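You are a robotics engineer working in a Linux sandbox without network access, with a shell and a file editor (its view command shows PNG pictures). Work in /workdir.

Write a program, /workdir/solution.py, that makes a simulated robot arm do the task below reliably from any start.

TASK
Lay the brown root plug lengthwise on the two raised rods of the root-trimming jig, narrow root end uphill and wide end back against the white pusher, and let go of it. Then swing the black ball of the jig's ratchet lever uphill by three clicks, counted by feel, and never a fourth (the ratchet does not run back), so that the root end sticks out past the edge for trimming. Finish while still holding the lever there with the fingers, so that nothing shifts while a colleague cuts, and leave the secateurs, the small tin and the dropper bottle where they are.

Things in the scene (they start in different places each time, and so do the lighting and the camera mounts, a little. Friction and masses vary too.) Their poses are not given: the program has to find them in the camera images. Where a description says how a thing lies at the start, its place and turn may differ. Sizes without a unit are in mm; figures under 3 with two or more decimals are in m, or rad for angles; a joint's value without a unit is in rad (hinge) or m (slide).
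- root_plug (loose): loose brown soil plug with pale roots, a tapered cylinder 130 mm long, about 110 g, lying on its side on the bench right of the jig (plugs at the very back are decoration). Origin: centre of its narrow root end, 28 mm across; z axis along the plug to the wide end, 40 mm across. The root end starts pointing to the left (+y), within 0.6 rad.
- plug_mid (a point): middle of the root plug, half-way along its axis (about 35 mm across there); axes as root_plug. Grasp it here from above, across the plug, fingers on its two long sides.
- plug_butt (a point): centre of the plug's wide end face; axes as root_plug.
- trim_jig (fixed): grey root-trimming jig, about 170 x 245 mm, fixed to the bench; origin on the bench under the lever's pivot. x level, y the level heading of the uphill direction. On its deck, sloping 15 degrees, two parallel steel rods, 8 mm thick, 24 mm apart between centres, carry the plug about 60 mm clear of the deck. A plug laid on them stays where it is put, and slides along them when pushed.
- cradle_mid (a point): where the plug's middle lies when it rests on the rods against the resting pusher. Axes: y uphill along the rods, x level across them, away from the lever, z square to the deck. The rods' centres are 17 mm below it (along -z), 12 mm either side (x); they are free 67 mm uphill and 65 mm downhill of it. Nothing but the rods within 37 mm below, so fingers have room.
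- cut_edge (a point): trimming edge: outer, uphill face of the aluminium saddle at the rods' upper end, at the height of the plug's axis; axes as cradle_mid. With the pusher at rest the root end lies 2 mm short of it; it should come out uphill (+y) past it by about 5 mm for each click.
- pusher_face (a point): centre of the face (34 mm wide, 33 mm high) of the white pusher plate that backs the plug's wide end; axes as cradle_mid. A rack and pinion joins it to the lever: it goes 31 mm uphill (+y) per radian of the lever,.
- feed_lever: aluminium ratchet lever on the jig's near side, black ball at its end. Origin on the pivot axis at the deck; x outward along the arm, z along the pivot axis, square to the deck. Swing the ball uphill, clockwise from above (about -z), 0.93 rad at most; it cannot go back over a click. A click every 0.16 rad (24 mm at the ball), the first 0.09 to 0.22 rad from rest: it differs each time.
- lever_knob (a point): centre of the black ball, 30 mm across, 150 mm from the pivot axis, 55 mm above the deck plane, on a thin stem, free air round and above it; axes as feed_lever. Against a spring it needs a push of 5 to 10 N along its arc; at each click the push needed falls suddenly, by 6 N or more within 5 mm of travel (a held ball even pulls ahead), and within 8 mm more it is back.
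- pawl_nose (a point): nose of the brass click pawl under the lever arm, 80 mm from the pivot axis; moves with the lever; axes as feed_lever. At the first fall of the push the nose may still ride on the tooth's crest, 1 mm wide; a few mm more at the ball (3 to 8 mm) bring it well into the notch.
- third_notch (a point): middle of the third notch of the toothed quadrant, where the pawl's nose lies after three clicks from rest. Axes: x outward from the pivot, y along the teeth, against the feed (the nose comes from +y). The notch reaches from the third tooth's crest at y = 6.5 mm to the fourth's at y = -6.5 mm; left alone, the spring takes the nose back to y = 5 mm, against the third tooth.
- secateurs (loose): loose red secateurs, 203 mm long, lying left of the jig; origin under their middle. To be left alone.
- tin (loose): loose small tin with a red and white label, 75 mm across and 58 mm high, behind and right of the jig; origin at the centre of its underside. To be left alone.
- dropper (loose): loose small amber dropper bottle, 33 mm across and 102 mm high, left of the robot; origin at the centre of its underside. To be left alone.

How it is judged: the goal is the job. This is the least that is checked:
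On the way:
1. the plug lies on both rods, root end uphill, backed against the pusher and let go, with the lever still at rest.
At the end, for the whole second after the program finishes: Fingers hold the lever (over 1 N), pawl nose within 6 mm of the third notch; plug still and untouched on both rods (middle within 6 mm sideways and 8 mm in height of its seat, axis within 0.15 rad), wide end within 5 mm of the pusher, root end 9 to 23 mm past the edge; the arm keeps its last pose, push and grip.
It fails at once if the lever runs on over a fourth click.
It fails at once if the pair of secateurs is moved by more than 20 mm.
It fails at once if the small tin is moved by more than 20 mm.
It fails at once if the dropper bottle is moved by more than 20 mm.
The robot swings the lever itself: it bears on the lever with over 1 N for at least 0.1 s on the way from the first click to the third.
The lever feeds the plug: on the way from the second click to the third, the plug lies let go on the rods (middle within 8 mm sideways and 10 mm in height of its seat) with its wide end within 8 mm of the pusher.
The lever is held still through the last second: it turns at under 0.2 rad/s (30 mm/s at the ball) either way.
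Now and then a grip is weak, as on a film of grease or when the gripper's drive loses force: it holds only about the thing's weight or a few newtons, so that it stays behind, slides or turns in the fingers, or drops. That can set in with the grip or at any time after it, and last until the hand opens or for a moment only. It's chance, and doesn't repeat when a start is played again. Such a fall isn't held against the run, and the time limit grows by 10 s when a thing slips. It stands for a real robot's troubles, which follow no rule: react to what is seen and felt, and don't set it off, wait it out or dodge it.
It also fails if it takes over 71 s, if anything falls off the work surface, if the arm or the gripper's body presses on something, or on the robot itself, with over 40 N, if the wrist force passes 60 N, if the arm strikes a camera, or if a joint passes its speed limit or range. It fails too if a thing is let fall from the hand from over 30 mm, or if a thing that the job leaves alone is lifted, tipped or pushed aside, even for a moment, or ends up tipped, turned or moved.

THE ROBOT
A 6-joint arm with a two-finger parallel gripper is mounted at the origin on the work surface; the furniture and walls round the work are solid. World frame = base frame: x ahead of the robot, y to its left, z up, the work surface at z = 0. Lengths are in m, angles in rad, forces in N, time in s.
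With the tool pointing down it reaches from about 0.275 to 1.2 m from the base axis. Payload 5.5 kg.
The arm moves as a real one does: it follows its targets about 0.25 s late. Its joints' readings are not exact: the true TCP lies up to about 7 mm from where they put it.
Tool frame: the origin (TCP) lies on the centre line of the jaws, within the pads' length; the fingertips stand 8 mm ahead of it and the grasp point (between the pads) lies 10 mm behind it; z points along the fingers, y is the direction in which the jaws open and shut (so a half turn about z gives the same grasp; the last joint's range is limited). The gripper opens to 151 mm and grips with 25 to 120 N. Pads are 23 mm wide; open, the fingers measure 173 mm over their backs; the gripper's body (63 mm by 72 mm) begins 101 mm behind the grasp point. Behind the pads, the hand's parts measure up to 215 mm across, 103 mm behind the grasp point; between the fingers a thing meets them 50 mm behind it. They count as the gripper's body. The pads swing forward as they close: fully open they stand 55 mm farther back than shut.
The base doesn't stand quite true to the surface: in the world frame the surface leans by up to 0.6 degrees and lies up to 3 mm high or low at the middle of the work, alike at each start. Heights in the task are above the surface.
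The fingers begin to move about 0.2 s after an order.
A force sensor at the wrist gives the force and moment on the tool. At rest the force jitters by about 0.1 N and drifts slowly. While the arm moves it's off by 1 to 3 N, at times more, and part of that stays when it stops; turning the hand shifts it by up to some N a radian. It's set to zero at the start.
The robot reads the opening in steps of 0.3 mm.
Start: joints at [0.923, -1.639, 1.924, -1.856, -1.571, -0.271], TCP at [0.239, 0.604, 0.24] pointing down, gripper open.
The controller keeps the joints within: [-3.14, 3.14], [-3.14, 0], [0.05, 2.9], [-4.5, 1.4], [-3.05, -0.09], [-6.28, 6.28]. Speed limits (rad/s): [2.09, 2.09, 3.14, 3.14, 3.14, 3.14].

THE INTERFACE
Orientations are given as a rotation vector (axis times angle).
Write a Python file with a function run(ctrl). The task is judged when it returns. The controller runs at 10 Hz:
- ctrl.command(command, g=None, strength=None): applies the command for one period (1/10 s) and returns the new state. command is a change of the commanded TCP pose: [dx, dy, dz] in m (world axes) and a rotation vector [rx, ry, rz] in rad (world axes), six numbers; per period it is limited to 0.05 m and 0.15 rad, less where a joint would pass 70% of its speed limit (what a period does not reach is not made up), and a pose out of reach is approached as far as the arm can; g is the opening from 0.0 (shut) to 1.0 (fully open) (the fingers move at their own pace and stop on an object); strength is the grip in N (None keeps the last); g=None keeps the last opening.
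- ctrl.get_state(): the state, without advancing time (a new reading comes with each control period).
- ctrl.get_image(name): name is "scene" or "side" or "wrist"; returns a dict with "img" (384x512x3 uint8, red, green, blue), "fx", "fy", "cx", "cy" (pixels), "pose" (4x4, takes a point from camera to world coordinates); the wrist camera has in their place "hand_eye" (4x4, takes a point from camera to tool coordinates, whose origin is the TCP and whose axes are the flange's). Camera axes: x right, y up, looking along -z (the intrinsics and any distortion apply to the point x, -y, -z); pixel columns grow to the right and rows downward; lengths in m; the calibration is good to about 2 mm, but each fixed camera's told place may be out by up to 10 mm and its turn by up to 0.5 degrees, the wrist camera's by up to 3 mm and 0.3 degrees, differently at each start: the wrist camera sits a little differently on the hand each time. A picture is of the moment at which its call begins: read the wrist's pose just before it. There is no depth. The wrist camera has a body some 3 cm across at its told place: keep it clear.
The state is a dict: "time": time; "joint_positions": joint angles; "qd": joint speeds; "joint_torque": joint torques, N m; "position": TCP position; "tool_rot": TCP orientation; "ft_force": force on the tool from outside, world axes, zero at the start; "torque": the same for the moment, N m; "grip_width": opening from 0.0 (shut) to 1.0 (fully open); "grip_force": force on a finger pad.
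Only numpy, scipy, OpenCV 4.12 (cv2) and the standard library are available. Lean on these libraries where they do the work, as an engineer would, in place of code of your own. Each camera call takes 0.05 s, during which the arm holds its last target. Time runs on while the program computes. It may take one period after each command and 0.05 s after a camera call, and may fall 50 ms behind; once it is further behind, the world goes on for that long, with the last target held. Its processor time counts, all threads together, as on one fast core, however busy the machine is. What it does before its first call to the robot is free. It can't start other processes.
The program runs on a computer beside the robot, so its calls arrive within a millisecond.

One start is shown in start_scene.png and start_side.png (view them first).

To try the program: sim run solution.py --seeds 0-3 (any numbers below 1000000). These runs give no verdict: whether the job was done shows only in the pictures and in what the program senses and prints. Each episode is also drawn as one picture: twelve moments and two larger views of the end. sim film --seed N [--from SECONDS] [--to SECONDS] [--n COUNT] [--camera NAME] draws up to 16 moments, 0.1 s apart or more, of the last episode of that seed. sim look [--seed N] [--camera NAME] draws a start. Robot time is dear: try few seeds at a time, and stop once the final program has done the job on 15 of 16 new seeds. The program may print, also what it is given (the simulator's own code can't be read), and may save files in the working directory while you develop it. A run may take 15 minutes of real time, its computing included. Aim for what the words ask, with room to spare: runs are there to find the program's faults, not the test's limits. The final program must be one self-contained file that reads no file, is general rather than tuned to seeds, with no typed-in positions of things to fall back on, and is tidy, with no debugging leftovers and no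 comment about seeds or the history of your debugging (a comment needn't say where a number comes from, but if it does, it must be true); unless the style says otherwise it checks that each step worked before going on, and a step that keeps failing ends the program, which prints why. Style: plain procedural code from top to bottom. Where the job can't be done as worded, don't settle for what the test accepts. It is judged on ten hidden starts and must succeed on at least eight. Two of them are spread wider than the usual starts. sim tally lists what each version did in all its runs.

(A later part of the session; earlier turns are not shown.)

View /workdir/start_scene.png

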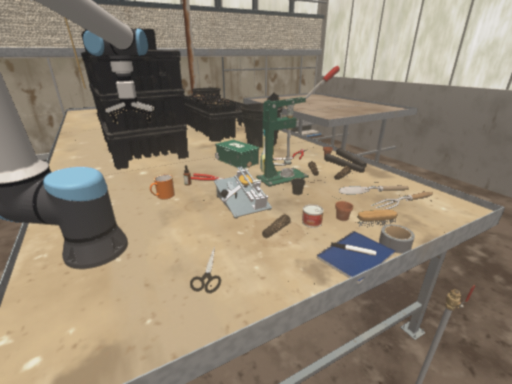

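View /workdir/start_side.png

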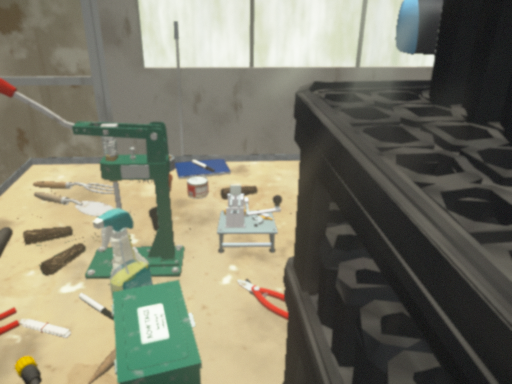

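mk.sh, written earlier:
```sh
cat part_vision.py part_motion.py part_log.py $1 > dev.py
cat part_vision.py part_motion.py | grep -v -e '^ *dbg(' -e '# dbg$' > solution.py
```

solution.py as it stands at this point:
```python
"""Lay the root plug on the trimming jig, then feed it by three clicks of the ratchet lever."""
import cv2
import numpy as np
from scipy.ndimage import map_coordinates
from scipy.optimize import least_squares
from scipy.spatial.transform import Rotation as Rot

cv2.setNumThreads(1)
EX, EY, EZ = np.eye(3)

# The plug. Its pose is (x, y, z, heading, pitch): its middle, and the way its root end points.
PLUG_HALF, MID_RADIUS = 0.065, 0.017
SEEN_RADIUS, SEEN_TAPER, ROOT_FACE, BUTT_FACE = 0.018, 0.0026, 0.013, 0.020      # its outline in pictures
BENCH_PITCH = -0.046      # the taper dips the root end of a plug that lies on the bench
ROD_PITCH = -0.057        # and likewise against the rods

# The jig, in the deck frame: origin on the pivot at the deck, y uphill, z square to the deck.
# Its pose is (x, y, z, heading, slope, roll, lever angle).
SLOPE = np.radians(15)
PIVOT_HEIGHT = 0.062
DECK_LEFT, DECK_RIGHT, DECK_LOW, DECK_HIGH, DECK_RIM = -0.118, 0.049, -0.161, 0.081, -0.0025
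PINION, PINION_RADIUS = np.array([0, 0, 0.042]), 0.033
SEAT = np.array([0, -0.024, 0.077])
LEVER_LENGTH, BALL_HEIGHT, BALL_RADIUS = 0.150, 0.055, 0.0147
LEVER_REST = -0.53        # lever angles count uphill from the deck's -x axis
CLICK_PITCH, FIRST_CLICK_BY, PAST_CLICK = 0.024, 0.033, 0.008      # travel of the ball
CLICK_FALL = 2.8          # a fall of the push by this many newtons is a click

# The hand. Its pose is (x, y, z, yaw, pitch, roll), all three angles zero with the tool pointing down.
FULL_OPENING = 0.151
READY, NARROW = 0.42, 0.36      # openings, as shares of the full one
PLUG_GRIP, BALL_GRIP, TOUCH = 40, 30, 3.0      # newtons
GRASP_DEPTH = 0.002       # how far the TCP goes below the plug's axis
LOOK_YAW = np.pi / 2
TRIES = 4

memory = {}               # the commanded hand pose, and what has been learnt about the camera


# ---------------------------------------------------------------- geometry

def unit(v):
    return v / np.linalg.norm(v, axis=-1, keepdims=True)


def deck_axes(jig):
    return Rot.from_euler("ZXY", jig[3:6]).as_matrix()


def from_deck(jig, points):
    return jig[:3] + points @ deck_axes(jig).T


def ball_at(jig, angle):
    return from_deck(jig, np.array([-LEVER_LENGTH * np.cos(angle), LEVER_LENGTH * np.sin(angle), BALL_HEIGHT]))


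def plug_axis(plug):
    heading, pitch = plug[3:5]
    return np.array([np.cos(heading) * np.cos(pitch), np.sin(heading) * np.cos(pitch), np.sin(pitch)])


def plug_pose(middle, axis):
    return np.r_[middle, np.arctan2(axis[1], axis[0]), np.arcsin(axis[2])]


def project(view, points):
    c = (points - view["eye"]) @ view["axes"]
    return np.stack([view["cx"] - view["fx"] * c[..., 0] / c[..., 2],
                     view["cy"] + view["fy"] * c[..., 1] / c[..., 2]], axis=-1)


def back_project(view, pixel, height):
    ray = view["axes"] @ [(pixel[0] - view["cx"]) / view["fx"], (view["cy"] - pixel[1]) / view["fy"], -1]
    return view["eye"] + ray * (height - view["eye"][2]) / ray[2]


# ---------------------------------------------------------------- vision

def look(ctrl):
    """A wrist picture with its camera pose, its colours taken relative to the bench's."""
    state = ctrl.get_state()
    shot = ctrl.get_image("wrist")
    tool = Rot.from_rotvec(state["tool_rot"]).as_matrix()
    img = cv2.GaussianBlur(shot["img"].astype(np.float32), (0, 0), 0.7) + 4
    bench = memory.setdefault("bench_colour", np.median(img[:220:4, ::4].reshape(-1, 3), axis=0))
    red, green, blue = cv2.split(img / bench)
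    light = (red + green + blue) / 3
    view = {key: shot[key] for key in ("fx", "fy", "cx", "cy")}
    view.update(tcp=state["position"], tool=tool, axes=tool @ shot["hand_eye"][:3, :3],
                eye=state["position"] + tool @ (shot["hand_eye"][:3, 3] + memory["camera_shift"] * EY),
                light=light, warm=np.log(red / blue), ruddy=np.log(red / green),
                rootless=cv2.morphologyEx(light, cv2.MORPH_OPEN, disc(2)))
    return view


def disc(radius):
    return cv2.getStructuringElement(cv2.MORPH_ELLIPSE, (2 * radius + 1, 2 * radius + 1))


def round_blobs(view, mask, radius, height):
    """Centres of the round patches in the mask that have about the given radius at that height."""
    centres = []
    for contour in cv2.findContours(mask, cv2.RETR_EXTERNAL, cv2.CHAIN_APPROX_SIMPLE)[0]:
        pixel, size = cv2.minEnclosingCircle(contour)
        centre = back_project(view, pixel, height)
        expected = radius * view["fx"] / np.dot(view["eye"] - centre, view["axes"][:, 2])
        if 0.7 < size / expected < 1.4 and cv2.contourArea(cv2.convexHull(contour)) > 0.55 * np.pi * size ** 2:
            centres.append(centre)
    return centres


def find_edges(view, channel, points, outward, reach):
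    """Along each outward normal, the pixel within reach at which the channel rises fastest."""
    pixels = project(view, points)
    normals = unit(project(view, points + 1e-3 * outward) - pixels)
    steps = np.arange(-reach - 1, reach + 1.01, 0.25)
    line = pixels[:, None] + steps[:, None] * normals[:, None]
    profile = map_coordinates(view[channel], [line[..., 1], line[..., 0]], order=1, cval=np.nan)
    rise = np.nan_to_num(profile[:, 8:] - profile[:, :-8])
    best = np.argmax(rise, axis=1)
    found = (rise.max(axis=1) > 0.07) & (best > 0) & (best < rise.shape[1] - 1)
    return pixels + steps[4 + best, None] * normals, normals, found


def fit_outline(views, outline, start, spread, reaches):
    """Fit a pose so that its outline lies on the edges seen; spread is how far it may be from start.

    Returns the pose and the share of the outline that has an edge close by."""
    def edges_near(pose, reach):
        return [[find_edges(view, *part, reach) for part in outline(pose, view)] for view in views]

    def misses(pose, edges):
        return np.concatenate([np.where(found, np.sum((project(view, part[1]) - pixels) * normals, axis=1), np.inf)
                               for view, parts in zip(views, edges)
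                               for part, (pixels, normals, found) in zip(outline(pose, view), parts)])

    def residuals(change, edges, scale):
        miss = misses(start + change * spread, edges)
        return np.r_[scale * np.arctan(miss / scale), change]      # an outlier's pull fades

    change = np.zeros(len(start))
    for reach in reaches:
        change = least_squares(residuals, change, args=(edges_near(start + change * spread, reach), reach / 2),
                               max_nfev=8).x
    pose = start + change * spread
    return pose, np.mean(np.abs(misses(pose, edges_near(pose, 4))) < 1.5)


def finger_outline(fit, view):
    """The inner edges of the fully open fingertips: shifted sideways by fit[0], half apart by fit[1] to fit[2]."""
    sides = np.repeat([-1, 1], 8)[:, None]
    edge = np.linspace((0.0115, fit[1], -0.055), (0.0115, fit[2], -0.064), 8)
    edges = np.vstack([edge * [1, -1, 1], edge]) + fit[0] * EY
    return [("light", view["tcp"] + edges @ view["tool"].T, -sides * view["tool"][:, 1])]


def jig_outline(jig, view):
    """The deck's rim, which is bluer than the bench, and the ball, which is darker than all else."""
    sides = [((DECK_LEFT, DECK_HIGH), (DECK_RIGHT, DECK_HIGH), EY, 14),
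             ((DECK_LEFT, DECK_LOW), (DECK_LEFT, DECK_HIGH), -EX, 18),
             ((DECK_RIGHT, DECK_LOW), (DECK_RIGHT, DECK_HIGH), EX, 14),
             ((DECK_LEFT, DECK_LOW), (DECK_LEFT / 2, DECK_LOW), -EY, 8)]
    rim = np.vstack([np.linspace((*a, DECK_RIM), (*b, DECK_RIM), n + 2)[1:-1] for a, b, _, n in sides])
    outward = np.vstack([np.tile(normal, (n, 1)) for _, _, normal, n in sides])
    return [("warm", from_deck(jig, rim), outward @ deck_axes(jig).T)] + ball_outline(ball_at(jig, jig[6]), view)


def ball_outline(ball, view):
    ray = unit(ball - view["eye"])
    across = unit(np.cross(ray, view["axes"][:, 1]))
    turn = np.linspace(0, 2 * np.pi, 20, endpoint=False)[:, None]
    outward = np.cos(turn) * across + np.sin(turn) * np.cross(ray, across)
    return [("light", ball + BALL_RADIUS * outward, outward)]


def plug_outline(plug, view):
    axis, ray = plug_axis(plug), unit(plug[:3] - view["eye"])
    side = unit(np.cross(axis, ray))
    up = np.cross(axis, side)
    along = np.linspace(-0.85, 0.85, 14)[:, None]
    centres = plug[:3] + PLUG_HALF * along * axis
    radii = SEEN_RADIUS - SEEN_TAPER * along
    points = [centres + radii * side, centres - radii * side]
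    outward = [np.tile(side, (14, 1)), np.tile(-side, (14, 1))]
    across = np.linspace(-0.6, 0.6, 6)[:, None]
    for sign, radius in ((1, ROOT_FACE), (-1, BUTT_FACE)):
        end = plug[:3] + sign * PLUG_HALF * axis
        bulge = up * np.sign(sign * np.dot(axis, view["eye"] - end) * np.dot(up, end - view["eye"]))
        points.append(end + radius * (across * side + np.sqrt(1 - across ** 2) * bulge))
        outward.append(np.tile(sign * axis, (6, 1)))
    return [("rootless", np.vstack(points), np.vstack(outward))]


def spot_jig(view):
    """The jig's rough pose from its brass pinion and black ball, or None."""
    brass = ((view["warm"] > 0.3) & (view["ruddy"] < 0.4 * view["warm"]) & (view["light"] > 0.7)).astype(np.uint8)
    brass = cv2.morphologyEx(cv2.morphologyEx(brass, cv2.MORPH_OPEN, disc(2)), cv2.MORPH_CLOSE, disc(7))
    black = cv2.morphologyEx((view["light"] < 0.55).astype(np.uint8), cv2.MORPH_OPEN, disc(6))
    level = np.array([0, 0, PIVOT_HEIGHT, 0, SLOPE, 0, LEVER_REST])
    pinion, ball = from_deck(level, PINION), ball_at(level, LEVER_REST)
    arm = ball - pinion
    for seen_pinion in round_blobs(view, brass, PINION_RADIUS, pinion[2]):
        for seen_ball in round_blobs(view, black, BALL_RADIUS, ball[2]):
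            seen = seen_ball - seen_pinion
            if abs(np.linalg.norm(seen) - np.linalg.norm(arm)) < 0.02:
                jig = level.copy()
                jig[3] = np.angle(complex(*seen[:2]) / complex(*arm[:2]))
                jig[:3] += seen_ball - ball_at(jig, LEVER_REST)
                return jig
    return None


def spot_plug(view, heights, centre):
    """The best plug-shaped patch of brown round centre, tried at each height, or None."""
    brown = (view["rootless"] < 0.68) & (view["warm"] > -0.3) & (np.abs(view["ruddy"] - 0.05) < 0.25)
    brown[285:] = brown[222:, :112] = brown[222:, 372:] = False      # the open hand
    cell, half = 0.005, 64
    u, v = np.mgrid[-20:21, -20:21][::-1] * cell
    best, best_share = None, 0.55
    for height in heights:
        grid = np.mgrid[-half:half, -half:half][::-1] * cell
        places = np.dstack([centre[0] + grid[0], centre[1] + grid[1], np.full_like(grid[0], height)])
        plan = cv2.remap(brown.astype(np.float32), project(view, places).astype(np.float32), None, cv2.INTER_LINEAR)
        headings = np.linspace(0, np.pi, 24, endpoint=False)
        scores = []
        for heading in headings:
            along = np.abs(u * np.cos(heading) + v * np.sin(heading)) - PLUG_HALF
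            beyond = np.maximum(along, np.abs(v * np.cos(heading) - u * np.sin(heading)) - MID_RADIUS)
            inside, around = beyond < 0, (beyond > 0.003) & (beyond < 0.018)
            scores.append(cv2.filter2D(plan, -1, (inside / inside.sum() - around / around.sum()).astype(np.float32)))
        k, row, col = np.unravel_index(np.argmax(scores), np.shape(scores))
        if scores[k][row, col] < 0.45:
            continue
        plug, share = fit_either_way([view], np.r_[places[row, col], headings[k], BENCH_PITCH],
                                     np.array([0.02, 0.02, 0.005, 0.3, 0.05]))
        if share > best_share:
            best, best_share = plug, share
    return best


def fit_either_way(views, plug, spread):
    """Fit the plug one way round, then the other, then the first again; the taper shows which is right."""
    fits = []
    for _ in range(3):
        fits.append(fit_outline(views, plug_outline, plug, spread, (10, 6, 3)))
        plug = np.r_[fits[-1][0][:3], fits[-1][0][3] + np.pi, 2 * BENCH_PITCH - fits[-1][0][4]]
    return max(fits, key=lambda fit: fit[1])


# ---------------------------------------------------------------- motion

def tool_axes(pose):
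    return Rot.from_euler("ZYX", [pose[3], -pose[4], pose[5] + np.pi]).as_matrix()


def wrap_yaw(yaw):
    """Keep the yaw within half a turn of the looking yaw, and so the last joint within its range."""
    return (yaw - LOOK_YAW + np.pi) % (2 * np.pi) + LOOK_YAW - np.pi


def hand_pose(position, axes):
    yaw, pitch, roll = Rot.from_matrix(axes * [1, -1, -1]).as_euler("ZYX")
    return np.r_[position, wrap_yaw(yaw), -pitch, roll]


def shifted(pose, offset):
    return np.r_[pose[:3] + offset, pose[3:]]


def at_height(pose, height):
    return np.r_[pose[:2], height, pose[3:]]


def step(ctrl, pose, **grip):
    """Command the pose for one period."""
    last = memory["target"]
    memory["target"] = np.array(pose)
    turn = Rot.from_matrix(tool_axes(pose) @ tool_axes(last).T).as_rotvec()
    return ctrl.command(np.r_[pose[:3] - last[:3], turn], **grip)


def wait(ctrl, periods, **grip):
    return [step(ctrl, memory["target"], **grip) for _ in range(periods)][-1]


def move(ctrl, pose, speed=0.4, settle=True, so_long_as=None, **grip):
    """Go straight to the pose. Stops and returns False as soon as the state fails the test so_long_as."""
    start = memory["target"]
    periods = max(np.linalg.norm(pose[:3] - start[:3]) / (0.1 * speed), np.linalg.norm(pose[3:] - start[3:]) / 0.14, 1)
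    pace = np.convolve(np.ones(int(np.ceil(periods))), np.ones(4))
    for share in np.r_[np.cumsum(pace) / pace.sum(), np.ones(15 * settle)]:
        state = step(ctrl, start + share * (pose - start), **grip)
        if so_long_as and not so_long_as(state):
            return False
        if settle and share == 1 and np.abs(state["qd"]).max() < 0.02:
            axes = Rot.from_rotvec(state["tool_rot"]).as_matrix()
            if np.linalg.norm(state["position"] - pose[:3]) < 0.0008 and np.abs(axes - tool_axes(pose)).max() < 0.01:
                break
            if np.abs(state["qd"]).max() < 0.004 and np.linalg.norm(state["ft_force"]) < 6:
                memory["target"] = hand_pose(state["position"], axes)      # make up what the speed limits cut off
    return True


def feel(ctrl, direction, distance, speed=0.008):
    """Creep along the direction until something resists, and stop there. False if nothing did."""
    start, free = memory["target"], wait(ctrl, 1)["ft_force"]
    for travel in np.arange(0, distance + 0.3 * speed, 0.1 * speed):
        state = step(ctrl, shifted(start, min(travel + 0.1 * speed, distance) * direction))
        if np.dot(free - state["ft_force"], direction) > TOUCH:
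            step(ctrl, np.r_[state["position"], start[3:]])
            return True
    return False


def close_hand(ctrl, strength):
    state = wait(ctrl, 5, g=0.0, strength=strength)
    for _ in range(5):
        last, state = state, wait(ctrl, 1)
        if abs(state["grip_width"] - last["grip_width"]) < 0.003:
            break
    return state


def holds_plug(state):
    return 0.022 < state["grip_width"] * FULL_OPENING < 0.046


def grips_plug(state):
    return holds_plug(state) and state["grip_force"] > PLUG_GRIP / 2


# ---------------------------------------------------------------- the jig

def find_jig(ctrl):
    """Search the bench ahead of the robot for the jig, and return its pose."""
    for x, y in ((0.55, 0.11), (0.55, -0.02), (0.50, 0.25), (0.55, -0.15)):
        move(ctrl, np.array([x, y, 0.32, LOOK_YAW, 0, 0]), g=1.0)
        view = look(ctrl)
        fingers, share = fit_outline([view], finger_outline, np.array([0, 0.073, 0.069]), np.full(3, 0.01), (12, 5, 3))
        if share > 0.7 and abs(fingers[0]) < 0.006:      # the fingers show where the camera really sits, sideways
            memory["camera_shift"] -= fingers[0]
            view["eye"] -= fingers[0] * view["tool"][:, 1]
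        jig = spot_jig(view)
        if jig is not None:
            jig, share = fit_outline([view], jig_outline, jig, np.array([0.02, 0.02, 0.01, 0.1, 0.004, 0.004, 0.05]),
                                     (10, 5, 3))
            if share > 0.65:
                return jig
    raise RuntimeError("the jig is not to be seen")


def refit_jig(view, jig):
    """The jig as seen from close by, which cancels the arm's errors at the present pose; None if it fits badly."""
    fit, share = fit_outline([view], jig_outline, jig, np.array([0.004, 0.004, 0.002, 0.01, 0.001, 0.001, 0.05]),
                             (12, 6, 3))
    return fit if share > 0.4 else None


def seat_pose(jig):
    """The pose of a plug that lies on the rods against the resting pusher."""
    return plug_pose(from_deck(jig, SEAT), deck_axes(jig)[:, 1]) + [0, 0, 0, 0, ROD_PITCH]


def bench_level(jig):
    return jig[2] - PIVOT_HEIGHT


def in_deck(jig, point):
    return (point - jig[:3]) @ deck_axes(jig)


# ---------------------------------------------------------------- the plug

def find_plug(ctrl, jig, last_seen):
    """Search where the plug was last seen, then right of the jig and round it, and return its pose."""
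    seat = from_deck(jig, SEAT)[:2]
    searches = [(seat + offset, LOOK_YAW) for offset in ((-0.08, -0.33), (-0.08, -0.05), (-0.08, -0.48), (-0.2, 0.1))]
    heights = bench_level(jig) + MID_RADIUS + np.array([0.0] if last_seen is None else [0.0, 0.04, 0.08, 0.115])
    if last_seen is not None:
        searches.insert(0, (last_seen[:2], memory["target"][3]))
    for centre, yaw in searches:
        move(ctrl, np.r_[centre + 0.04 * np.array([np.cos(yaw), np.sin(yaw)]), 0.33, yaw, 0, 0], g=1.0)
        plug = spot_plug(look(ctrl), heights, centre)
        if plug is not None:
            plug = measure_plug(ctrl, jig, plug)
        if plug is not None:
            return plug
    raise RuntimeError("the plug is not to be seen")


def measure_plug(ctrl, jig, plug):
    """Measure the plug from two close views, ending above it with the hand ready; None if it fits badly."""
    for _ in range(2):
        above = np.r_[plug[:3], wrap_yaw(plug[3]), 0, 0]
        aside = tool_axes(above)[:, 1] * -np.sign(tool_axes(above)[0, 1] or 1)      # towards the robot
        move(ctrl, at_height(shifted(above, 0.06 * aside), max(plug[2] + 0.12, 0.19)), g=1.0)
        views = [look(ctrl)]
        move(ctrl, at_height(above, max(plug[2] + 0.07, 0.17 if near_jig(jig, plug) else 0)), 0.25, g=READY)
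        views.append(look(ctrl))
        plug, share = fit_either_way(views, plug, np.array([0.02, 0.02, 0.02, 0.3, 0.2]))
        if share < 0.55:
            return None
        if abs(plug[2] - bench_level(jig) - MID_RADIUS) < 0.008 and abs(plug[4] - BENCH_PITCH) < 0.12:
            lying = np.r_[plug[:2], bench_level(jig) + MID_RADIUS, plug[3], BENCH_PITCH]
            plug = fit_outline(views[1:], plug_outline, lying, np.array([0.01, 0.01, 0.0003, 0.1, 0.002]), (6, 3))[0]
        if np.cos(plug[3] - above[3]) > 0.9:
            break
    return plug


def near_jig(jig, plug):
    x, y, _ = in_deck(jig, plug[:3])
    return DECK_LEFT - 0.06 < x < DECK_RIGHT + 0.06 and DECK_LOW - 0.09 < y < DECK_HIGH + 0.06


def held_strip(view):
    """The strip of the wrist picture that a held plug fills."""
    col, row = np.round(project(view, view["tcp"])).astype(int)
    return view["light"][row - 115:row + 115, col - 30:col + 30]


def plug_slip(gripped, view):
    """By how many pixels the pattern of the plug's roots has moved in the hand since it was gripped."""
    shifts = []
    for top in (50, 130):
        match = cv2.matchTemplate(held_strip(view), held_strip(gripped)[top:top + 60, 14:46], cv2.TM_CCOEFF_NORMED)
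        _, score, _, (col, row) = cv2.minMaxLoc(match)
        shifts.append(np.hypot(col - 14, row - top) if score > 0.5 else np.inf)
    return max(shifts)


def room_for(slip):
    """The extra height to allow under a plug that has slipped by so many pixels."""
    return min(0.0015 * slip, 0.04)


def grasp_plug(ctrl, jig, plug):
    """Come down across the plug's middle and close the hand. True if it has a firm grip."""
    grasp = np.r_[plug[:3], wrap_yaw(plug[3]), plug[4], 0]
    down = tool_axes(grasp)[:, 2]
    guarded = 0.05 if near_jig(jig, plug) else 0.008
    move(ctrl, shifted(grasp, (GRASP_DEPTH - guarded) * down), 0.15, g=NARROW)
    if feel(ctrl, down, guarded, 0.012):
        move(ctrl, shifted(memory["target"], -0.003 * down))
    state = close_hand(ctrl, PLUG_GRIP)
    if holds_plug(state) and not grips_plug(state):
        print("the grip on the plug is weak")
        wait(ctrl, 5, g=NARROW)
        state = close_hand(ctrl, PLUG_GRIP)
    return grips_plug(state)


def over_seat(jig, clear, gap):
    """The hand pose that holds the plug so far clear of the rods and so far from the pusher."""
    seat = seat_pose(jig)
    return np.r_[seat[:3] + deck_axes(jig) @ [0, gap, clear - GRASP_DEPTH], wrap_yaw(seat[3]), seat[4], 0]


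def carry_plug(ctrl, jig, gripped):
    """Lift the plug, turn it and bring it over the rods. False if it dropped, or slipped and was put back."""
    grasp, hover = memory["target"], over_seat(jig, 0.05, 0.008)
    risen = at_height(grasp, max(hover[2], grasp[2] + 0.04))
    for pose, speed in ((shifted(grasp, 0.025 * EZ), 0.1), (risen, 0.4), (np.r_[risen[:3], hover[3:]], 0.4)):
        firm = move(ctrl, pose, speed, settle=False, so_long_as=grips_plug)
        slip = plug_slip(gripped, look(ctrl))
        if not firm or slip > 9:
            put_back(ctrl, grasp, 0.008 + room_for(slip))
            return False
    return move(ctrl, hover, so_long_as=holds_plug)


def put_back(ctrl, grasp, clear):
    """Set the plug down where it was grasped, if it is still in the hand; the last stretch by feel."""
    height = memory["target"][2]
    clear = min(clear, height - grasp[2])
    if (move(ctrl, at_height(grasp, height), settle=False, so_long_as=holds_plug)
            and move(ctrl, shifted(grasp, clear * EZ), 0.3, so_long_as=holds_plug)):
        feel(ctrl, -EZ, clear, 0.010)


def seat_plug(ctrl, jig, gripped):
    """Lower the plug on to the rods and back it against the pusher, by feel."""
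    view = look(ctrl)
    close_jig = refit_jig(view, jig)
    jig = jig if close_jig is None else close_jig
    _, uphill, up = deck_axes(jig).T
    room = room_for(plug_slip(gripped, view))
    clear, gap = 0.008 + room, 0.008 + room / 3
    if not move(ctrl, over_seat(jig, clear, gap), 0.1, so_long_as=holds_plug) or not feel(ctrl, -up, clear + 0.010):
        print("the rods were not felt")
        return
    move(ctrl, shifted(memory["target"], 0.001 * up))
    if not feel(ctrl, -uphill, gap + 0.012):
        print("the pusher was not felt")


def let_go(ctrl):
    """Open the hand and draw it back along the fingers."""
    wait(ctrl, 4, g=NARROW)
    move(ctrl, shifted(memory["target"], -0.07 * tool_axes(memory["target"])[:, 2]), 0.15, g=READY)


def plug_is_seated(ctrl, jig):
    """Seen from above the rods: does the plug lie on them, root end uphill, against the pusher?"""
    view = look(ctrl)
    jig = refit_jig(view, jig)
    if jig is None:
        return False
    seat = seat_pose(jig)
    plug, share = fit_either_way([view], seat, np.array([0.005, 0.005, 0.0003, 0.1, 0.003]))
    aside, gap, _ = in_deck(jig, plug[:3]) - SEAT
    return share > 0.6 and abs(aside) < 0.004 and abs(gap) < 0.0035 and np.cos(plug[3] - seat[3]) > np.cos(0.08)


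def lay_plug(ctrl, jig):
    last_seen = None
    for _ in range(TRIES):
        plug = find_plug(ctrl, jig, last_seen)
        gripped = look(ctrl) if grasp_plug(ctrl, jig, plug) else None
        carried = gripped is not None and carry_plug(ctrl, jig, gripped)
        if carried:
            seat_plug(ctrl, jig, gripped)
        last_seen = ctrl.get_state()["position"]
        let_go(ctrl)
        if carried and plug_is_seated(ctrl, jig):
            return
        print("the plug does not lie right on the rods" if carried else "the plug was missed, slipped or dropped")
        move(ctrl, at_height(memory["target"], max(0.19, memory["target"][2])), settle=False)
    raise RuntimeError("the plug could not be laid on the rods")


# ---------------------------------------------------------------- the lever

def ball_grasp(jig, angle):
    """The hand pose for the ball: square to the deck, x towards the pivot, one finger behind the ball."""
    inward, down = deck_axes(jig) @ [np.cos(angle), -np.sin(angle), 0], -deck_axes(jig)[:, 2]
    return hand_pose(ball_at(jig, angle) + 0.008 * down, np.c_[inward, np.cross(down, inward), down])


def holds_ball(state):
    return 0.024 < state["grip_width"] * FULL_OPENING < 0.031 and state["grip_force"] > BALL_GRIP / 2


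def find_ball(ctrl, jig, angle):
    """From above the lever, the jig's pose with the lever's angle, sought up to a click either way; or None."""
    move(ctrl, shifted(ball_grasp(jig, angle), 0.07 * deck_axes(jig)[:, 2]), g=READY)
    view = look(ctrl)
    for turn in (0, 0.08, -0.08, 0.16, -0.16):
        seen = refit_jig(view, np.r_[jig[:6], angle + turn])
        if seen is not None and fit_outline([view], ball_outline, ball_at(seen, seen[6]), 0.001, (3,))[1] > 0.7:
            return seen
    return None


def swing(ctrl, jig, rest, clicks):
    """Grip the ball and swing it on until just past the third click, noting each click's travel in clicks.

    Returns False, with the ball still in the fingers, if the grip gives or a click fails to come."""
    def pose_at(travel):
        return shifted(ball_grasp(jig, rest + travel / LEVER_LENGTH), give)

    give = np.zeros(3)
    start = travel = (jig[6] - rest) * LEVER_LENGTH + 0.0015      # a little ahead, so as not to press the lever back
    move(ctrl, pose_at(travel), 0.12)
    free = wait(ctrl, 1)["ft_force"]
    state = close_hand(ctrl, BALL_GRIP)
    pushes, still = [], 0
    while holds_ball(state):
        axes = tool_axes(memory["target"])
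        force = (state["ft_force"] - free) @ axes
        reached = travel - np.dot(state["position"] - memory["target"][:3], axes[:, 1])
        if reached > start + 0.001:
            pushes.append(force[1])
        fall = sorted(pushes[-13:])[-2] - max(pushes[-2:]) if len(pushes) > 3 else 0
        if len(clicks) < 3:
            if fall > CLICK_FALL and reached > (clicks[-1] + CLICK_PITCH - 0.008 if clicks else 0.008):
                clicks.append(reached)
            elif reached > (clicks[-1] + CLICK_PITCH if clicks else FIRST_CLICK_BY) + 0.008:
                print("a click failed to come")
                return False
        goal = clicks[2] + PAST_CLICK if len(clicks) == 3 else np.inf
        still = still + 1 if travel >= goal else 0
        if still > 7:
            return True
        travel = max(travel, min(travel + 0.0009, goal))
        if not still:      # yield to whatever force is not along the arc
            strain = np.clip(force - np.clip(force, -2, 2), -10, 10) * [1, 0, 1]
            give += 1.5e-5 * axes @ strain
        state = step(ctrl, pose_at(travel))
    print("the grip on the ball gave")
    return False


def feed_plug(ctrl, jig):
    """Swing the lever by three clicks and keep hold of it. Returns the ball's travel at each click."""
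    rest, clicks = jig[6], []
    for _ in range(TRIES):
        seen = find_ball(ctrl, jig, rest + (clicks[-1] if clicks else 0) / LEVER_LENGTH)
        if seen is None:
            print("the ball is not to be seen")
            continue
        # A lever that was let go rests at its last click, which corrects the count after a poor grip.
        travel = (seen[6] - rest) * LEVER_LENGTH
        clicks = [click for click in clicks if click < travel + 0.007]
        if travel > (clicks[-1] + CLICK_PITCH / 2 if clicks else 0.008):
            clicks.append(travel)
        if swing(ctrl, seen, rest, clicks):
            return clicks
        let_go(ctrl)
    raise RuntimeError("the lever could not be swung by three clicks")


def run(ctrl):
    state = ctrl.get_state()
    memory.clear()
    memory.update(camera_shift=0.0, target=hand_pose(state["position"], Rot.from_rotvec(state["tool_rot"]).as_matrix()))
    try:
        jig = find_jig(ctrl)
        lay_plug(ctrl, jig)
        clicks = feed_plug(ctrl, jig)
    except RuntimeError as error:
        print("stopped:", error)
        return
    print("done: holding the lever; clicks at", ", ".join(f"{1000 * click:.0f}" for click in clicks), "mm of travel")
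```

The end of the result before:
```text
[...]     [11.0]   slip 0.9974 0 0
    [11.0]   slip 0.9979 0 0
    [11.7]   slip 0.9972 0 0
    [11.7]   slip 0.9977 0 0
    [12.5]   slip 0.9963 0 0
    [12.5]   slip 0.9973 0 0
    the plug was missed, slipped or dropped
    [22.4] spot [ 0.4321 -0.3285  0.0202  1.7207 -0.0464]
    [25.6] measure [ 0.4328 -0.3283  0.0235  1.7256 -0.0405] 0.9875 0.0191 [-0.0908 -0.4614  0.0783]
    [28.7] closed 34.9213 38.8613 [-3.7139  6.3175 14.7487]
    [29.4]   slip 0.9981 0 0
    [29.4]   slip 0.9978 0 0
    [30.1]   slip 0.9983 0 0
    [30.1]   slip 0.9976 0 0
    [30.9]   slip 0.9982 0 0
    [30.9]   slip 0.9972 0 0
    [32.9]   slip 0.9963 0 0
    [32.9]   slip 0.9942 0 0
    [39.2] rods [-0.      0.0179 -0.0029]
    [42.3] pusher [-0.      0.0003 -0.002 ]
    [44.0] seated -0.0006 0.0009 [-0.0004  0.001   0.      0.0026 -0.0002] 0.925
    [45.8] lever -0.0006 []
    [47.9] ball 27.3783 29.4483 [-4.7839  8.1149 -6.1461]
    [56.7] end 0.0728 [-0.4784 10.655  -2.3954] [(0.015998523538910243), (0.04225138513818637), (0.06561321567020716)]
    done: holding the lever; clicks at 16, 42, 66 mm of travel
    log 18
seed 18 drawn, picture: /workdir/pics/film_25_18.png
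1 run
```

```bash
cd /workdir; python3 - <<'E'
s=open('part_motion.py').read(); v=open('part_vision.py').read()
blk='''def in_deck(jig, point):
    return (point - jig[:3]) @ deck_axes(jig)


'''
assert blk in s; s=s.replace(blk,''); v=v.replace("def ball_at",blk+"def ball_at")
v=v.replace("def plug_outline(plug, view):\n",'def plug_outline(plug, view):\n    """The two long sides of the plug and the rims of its ends, as the view sees them."""\n')
v=v.replace("patch of brown round centre","brown patch near centre")
s=s.replace("def lay_plug(ctrl, jig):\n",'def lay_plug(ctrl, jig):\n    """Get the plug on to the rods, starting afresh from wherever it lies if a try goes wrong."""\n')
s=s.replace("        reached = travel -","        # The tool's y points back along the arc: force[1] is the push, and the hand lags its target along it.\n        reached = travel -")
s=s.replace("Returns False, with the ball still in the fingers, if","Returns False if")
open('part_motion.py','w').write(s); open('part_vision.py','w').write(v)
E
sh mk.sh; grep -n dbg solution.py; awk 'length>120' solution.py; sim run solution.py --seeds 100-107
```

```text
seed 100: ran (34.18 s, 0.23 s of it while the program computed)
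  peaks (forces smoothed over 0.04 s; joint_speed as a share of its limit): {'wrist_N': 17.75, 'joint_speed': 0.36}
  printed:
    done: holding the lever; clicks at 17, 41, 64 mm of travel
seed 101: ran (35.78 s, 0.23 s of it while the program computed)
  peaks (forces smoothed over 0.04 s; joint_speed as a share of its limit): {'wrist_N': 17.59, 'joint_speed': 0.41}
  printed:
    done: holding the lever; clicks at 26, 50, 74 mm of travel
seed 102: ran (35.9 s, 0.25 s of it while the program computed)
  peaks (forces smoothed over 0.04 s; joint_speed as a share of its limit): {'wrist_N': 19.14, 'joint_speed': 0.45}
  printed:
    done: holding the lever; clicks at 19, 45, 68 mm of travel
seed 103: ran (38.19 s, 0.24 s of it while the program computed)
  peaks (forces smoothed over 0.04 s; joint_speed as a share of its limit): {'wrist_N': 13.87, 'joint_speed': 0.47}
  printed:
    done: holding the lever; clicks at 18, 43, 67 mm of travel
seed 104: ran (35.47 s, 0.22 s of it while the program computed)
  peaks (forces smoothed over 0.04 s; joint_speed as a share of its limit): {'wrist_N': 21.34, 'joint_speed': 0.36}
  printed:
    done: holding the lever; clicks at 26, 51, 72 mm of travel
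seed 105: ran (35.75 s, 0.2 s of it while the program computed)
  peaks (forces smoothed over 0.04 s; joint_speed as a share of its limit): {'wrist_N': 18.89, 'joint_speed': 0.41}
  printed:
    done: holding the lever; clicks at 24, 49, 73 mm of travel
seed 106: ran (36.87 s, 0.22 s of it while the program computed)
  peaks (forces smoothed over 0.04 s; joint_speed as a share of its limit): {'wrist_N': 12.86, 'joint_speed': 0.44}
  printed:
    done: holding the lever; clicks at 16, 40, 62 mm of travel
seed 107: ran (38.17 s, 0.22 s of it while the program computed)
  peaks (forces smoothed over 0.04 s; joint_speed as a share of its limit): {'wrist_N': 13.24, 'joint_speed': 0.47}
  printed:
    done: holding the lever; clicks at 22, 47, 71 mm of travel
seed 100 drawn, picture: /workdir/pics/film_33_100.png
seed 101 drawn, picture: /workdir/pics/film_33_101.png
seed 102 drawn, picture: /workdir/pics/film_33_102.png
seed 103 drawn, picture: /workdir/pics/film_33_103.png
seed 104 drawn, picture: /workdir/pics/film_33_104.png
seed 105 drawn, picture: /workdir/pics/film_33_105.png
seed 106 drawn, picture: /workdir/pics/film_33_106.png
seed 107 drawn, picture: /workdir/pics/film_33_107.png
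8 run
```

```bash
cd /workdir; sim run solution.py --seeds 108-115 | grep -v drawn; cat > ends.py <<'E'
import cv2,glob,numpy as np,sys
ims=[]
for s in range(int(sys.argv[1]),int(sys.argv[2])+1):
    im=cv2.imread(sorted(glob.glob(f'pics/film_*_{s}.png'))[-1])
    a=cv2.resize(im[675:975,150:450],(300,300)); b=cv2.resize(im[855:985,830:960],(300,300),interpolation=2)
    t=np.hstack([a,b]); cv2.putText(t,str(s),(5,290),0,.7,(0,255,255),2); ims.append(t)
while len(ims)%3: ims.append(ims[0]*0)
cv2.imwrite('m.png',np.vstack([np.hstack(ims[i:i+3]) for i in range(0,len(ims),3)]))
E
python3 ends.py 100 115
```

View /workdir/m.png

```text
seed 108: ran (39.92 s, 0.17 s of it while the program computed)
  peaks (forces smoothed over 0.04 s; joint_speed as a share of its limit): {'wrist_N': 11.43, 'joint_speed': 0.45}
  printed:
    the grip on the plug is weak
    done: holding the lever; clicks at 28, 51, 76 mm of travel
seed 109: ran (35.49 s, 0.14 s of it while the program computed)
  peaks (forces smoothed over 0.04 s; joint_speed as a share of its limit): {'wrist_N': 15.15, 'joint_speed': 0.43}
  printed:
    done: holding the lever; clicks at 23, 47, 70 mm of travel
seed 110: ran (36.92 s, 0.17 s of it while the program computed)
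  peaks (forces smoothed over 0.04 s; joint_speed as a share of its limit): {'wrist_N': 12.0, 'joint_speed': 0.47}
  printed:
    done: holding the lever; clicks at 28, 52, 75 mm of travel
seed 111: ran (36.42 s, 0.17 s of it while the program computed)
  peaks (forces smoothed over 0.04 s; joint_speed as a share of its limit): {'wrist_N': 18.23, 'joint_speed': 0.49}
  printed:
    done: holding the lever; clicks at 21, 44, 68 mm of travel
seed 112: ran (36.16 s, 0.21 s of it while the program computed)
  peaks (forces smoothed over 0.04 s; joint_speed as a share of its limit): {'wrist_N': 15.22, 'joint_speed': 0.36}
  printed:
    done: holding the lever; clicks at 30, 54, 77 mm of travel
seed 113: ran (34.97 s, 0.22 s of it while the program computed)
  peaks (forces smoothed over 0.04 s; joint_speed as a share of its limit): {'wrist_N': 17.12, 'joint_speed': 0.36}
  printed:
    done: holding the lever; clicks at 23, 48, 70 mm of travel
seed 114: ran (38.59 s, 0.14 s of it while the program computed)
  peaks (forces smoothed over 0.04 s; joint_speed as a share of its limit): {'wrist_N': 12.82, 'joint_speed': 0.47}
  printed:
    done: holding the lever; clicks at 21, 46, 70 mm of travel
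seed 115: ran (36.83 s, 0.17 s of it while the program computed)
  peaks (forces smoothed over 0.04 s; joint_speed as a share of its limit): {'wrist_N': 14.23, 'joint_speed': 0.51}
  printed:
    done: holding the lever; clicks at 30, 53, 78 mm of travel
8 run
```

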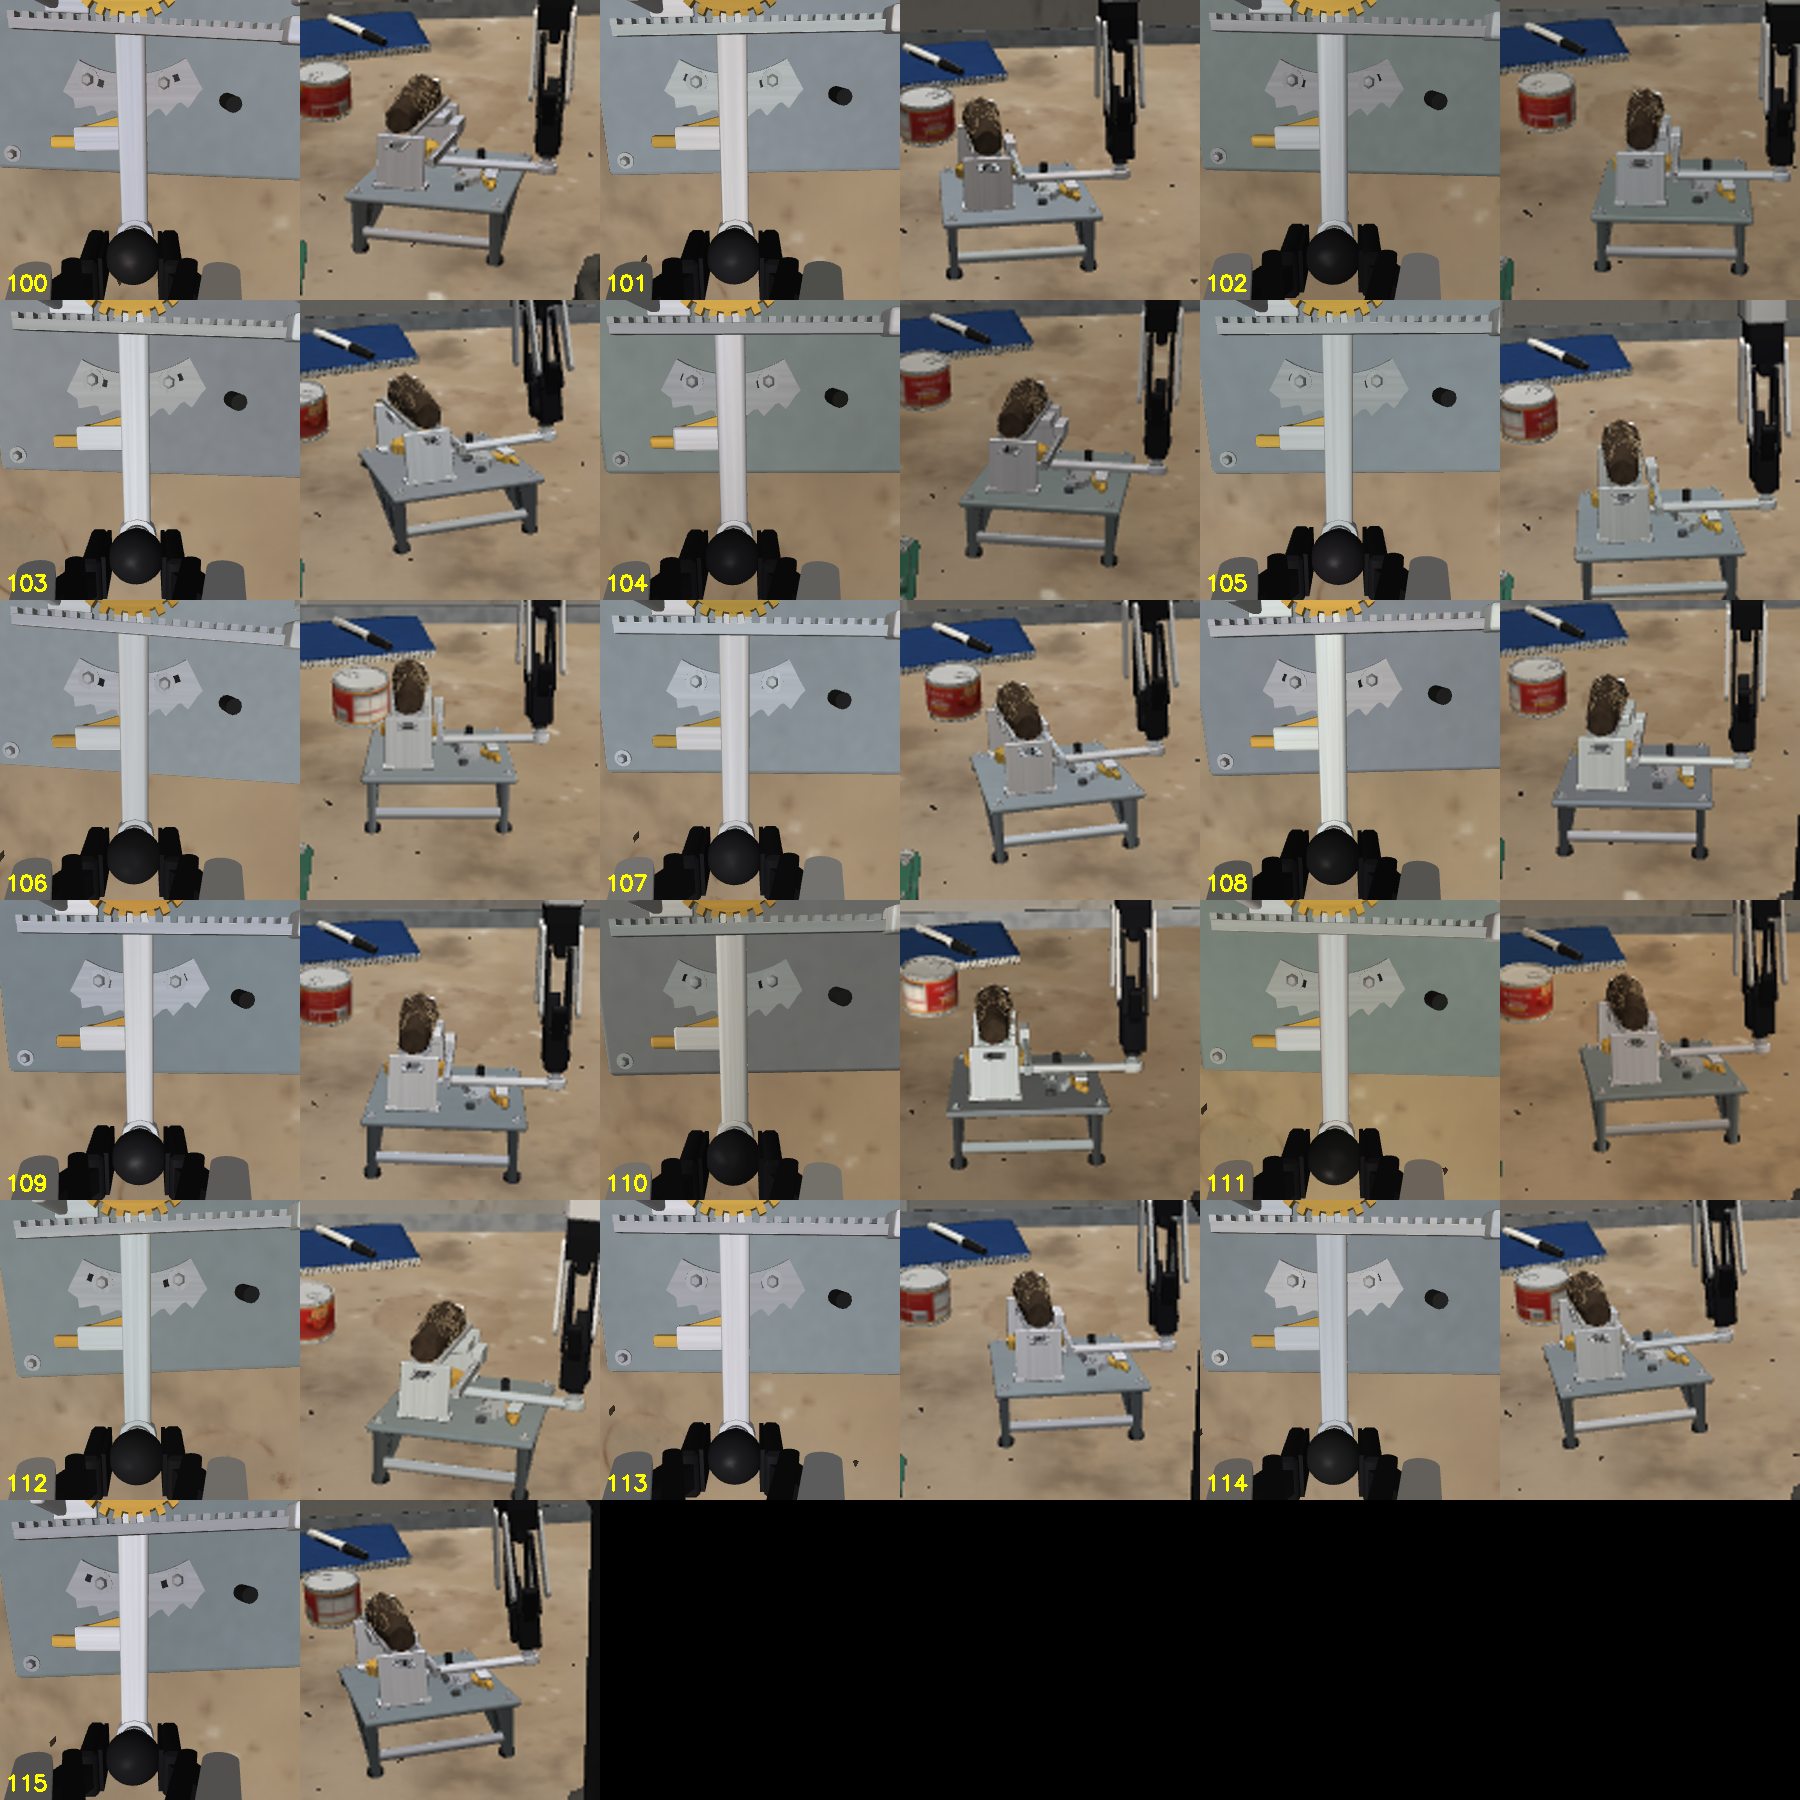

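```bash
cd /workdir; sim tally | tail -30; grep -n -i "seed\|dbg\|open(" solution.py; wc -l solution.py
```

```text
versions 1-5: 10 runs
version 6, dev.py: 5 runs, on seeds 3-7; peak wrist force 19 N, highest fall 0 mm, largest shift of a thing to be left alone 0 mm
version 7, dev_a.py: 1 runs, on seeds 10; peak wrist force 13 N, highest fall 226 mm, largest shift of a thing to be left alone 0 mm
version 8, dev_b.py: 1 runs, on seeds 11; peak wrist force 22 N, highest fall 111 mm, largest shift of a thing to be left alone 0 mm
version 9, dev_c.py: 1 runs, on seeds 12; peak wrist force 19 N, highest fall 27 mm, largest shift of a thing to be left alone 0 mm
version 10, dev_d.py: 1 runs, on seeds 13; peak wrist force 16 N, highest fall 0 mm, largest shift of a thing to be left alone 0 mm
version 11, dev_a.py: 1 runs, on seeds 14; peak wrist force 13 N, highest fall 106 mm, largest shift of a thing to be left alone 0 mm
version 12, dev_b.py: 1 runs, on seeds 15; peak wrist force 13 N, highest fall 34 mm, largest shift of a thing to be left alone 0 mm
version 13, dev_c.py: 1 runs, on seeds 16; peak wrist force 15 N, highest fall 48 mm, largest shift of a thing to be left alone 0 mm
version 14, dev_s.py: 1 runs, on seeds 17; peak wrist force 23 N, highest fall 0 mm, largest shift of a thing to be left alone 0 mm
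version 15, dev_d.py: 1 runs, on seeds 18; peak wrist force 36 N, highest fall 0 mm, largest shift of a thing to be left alone 0 mm
version 16, dev_s.py: 1 runs, on seeds 18; peak wrist force 18 N, highest fall 0 mm, largest shift of a thing to be left alone 0 mm
version 17, solution.py as it stands: 16 runs, on seeds 100-115; peak wrist force 21 N, highest fall 0 mm, largest shift of a thing to be left alone 0 mm
628 solution.py
```

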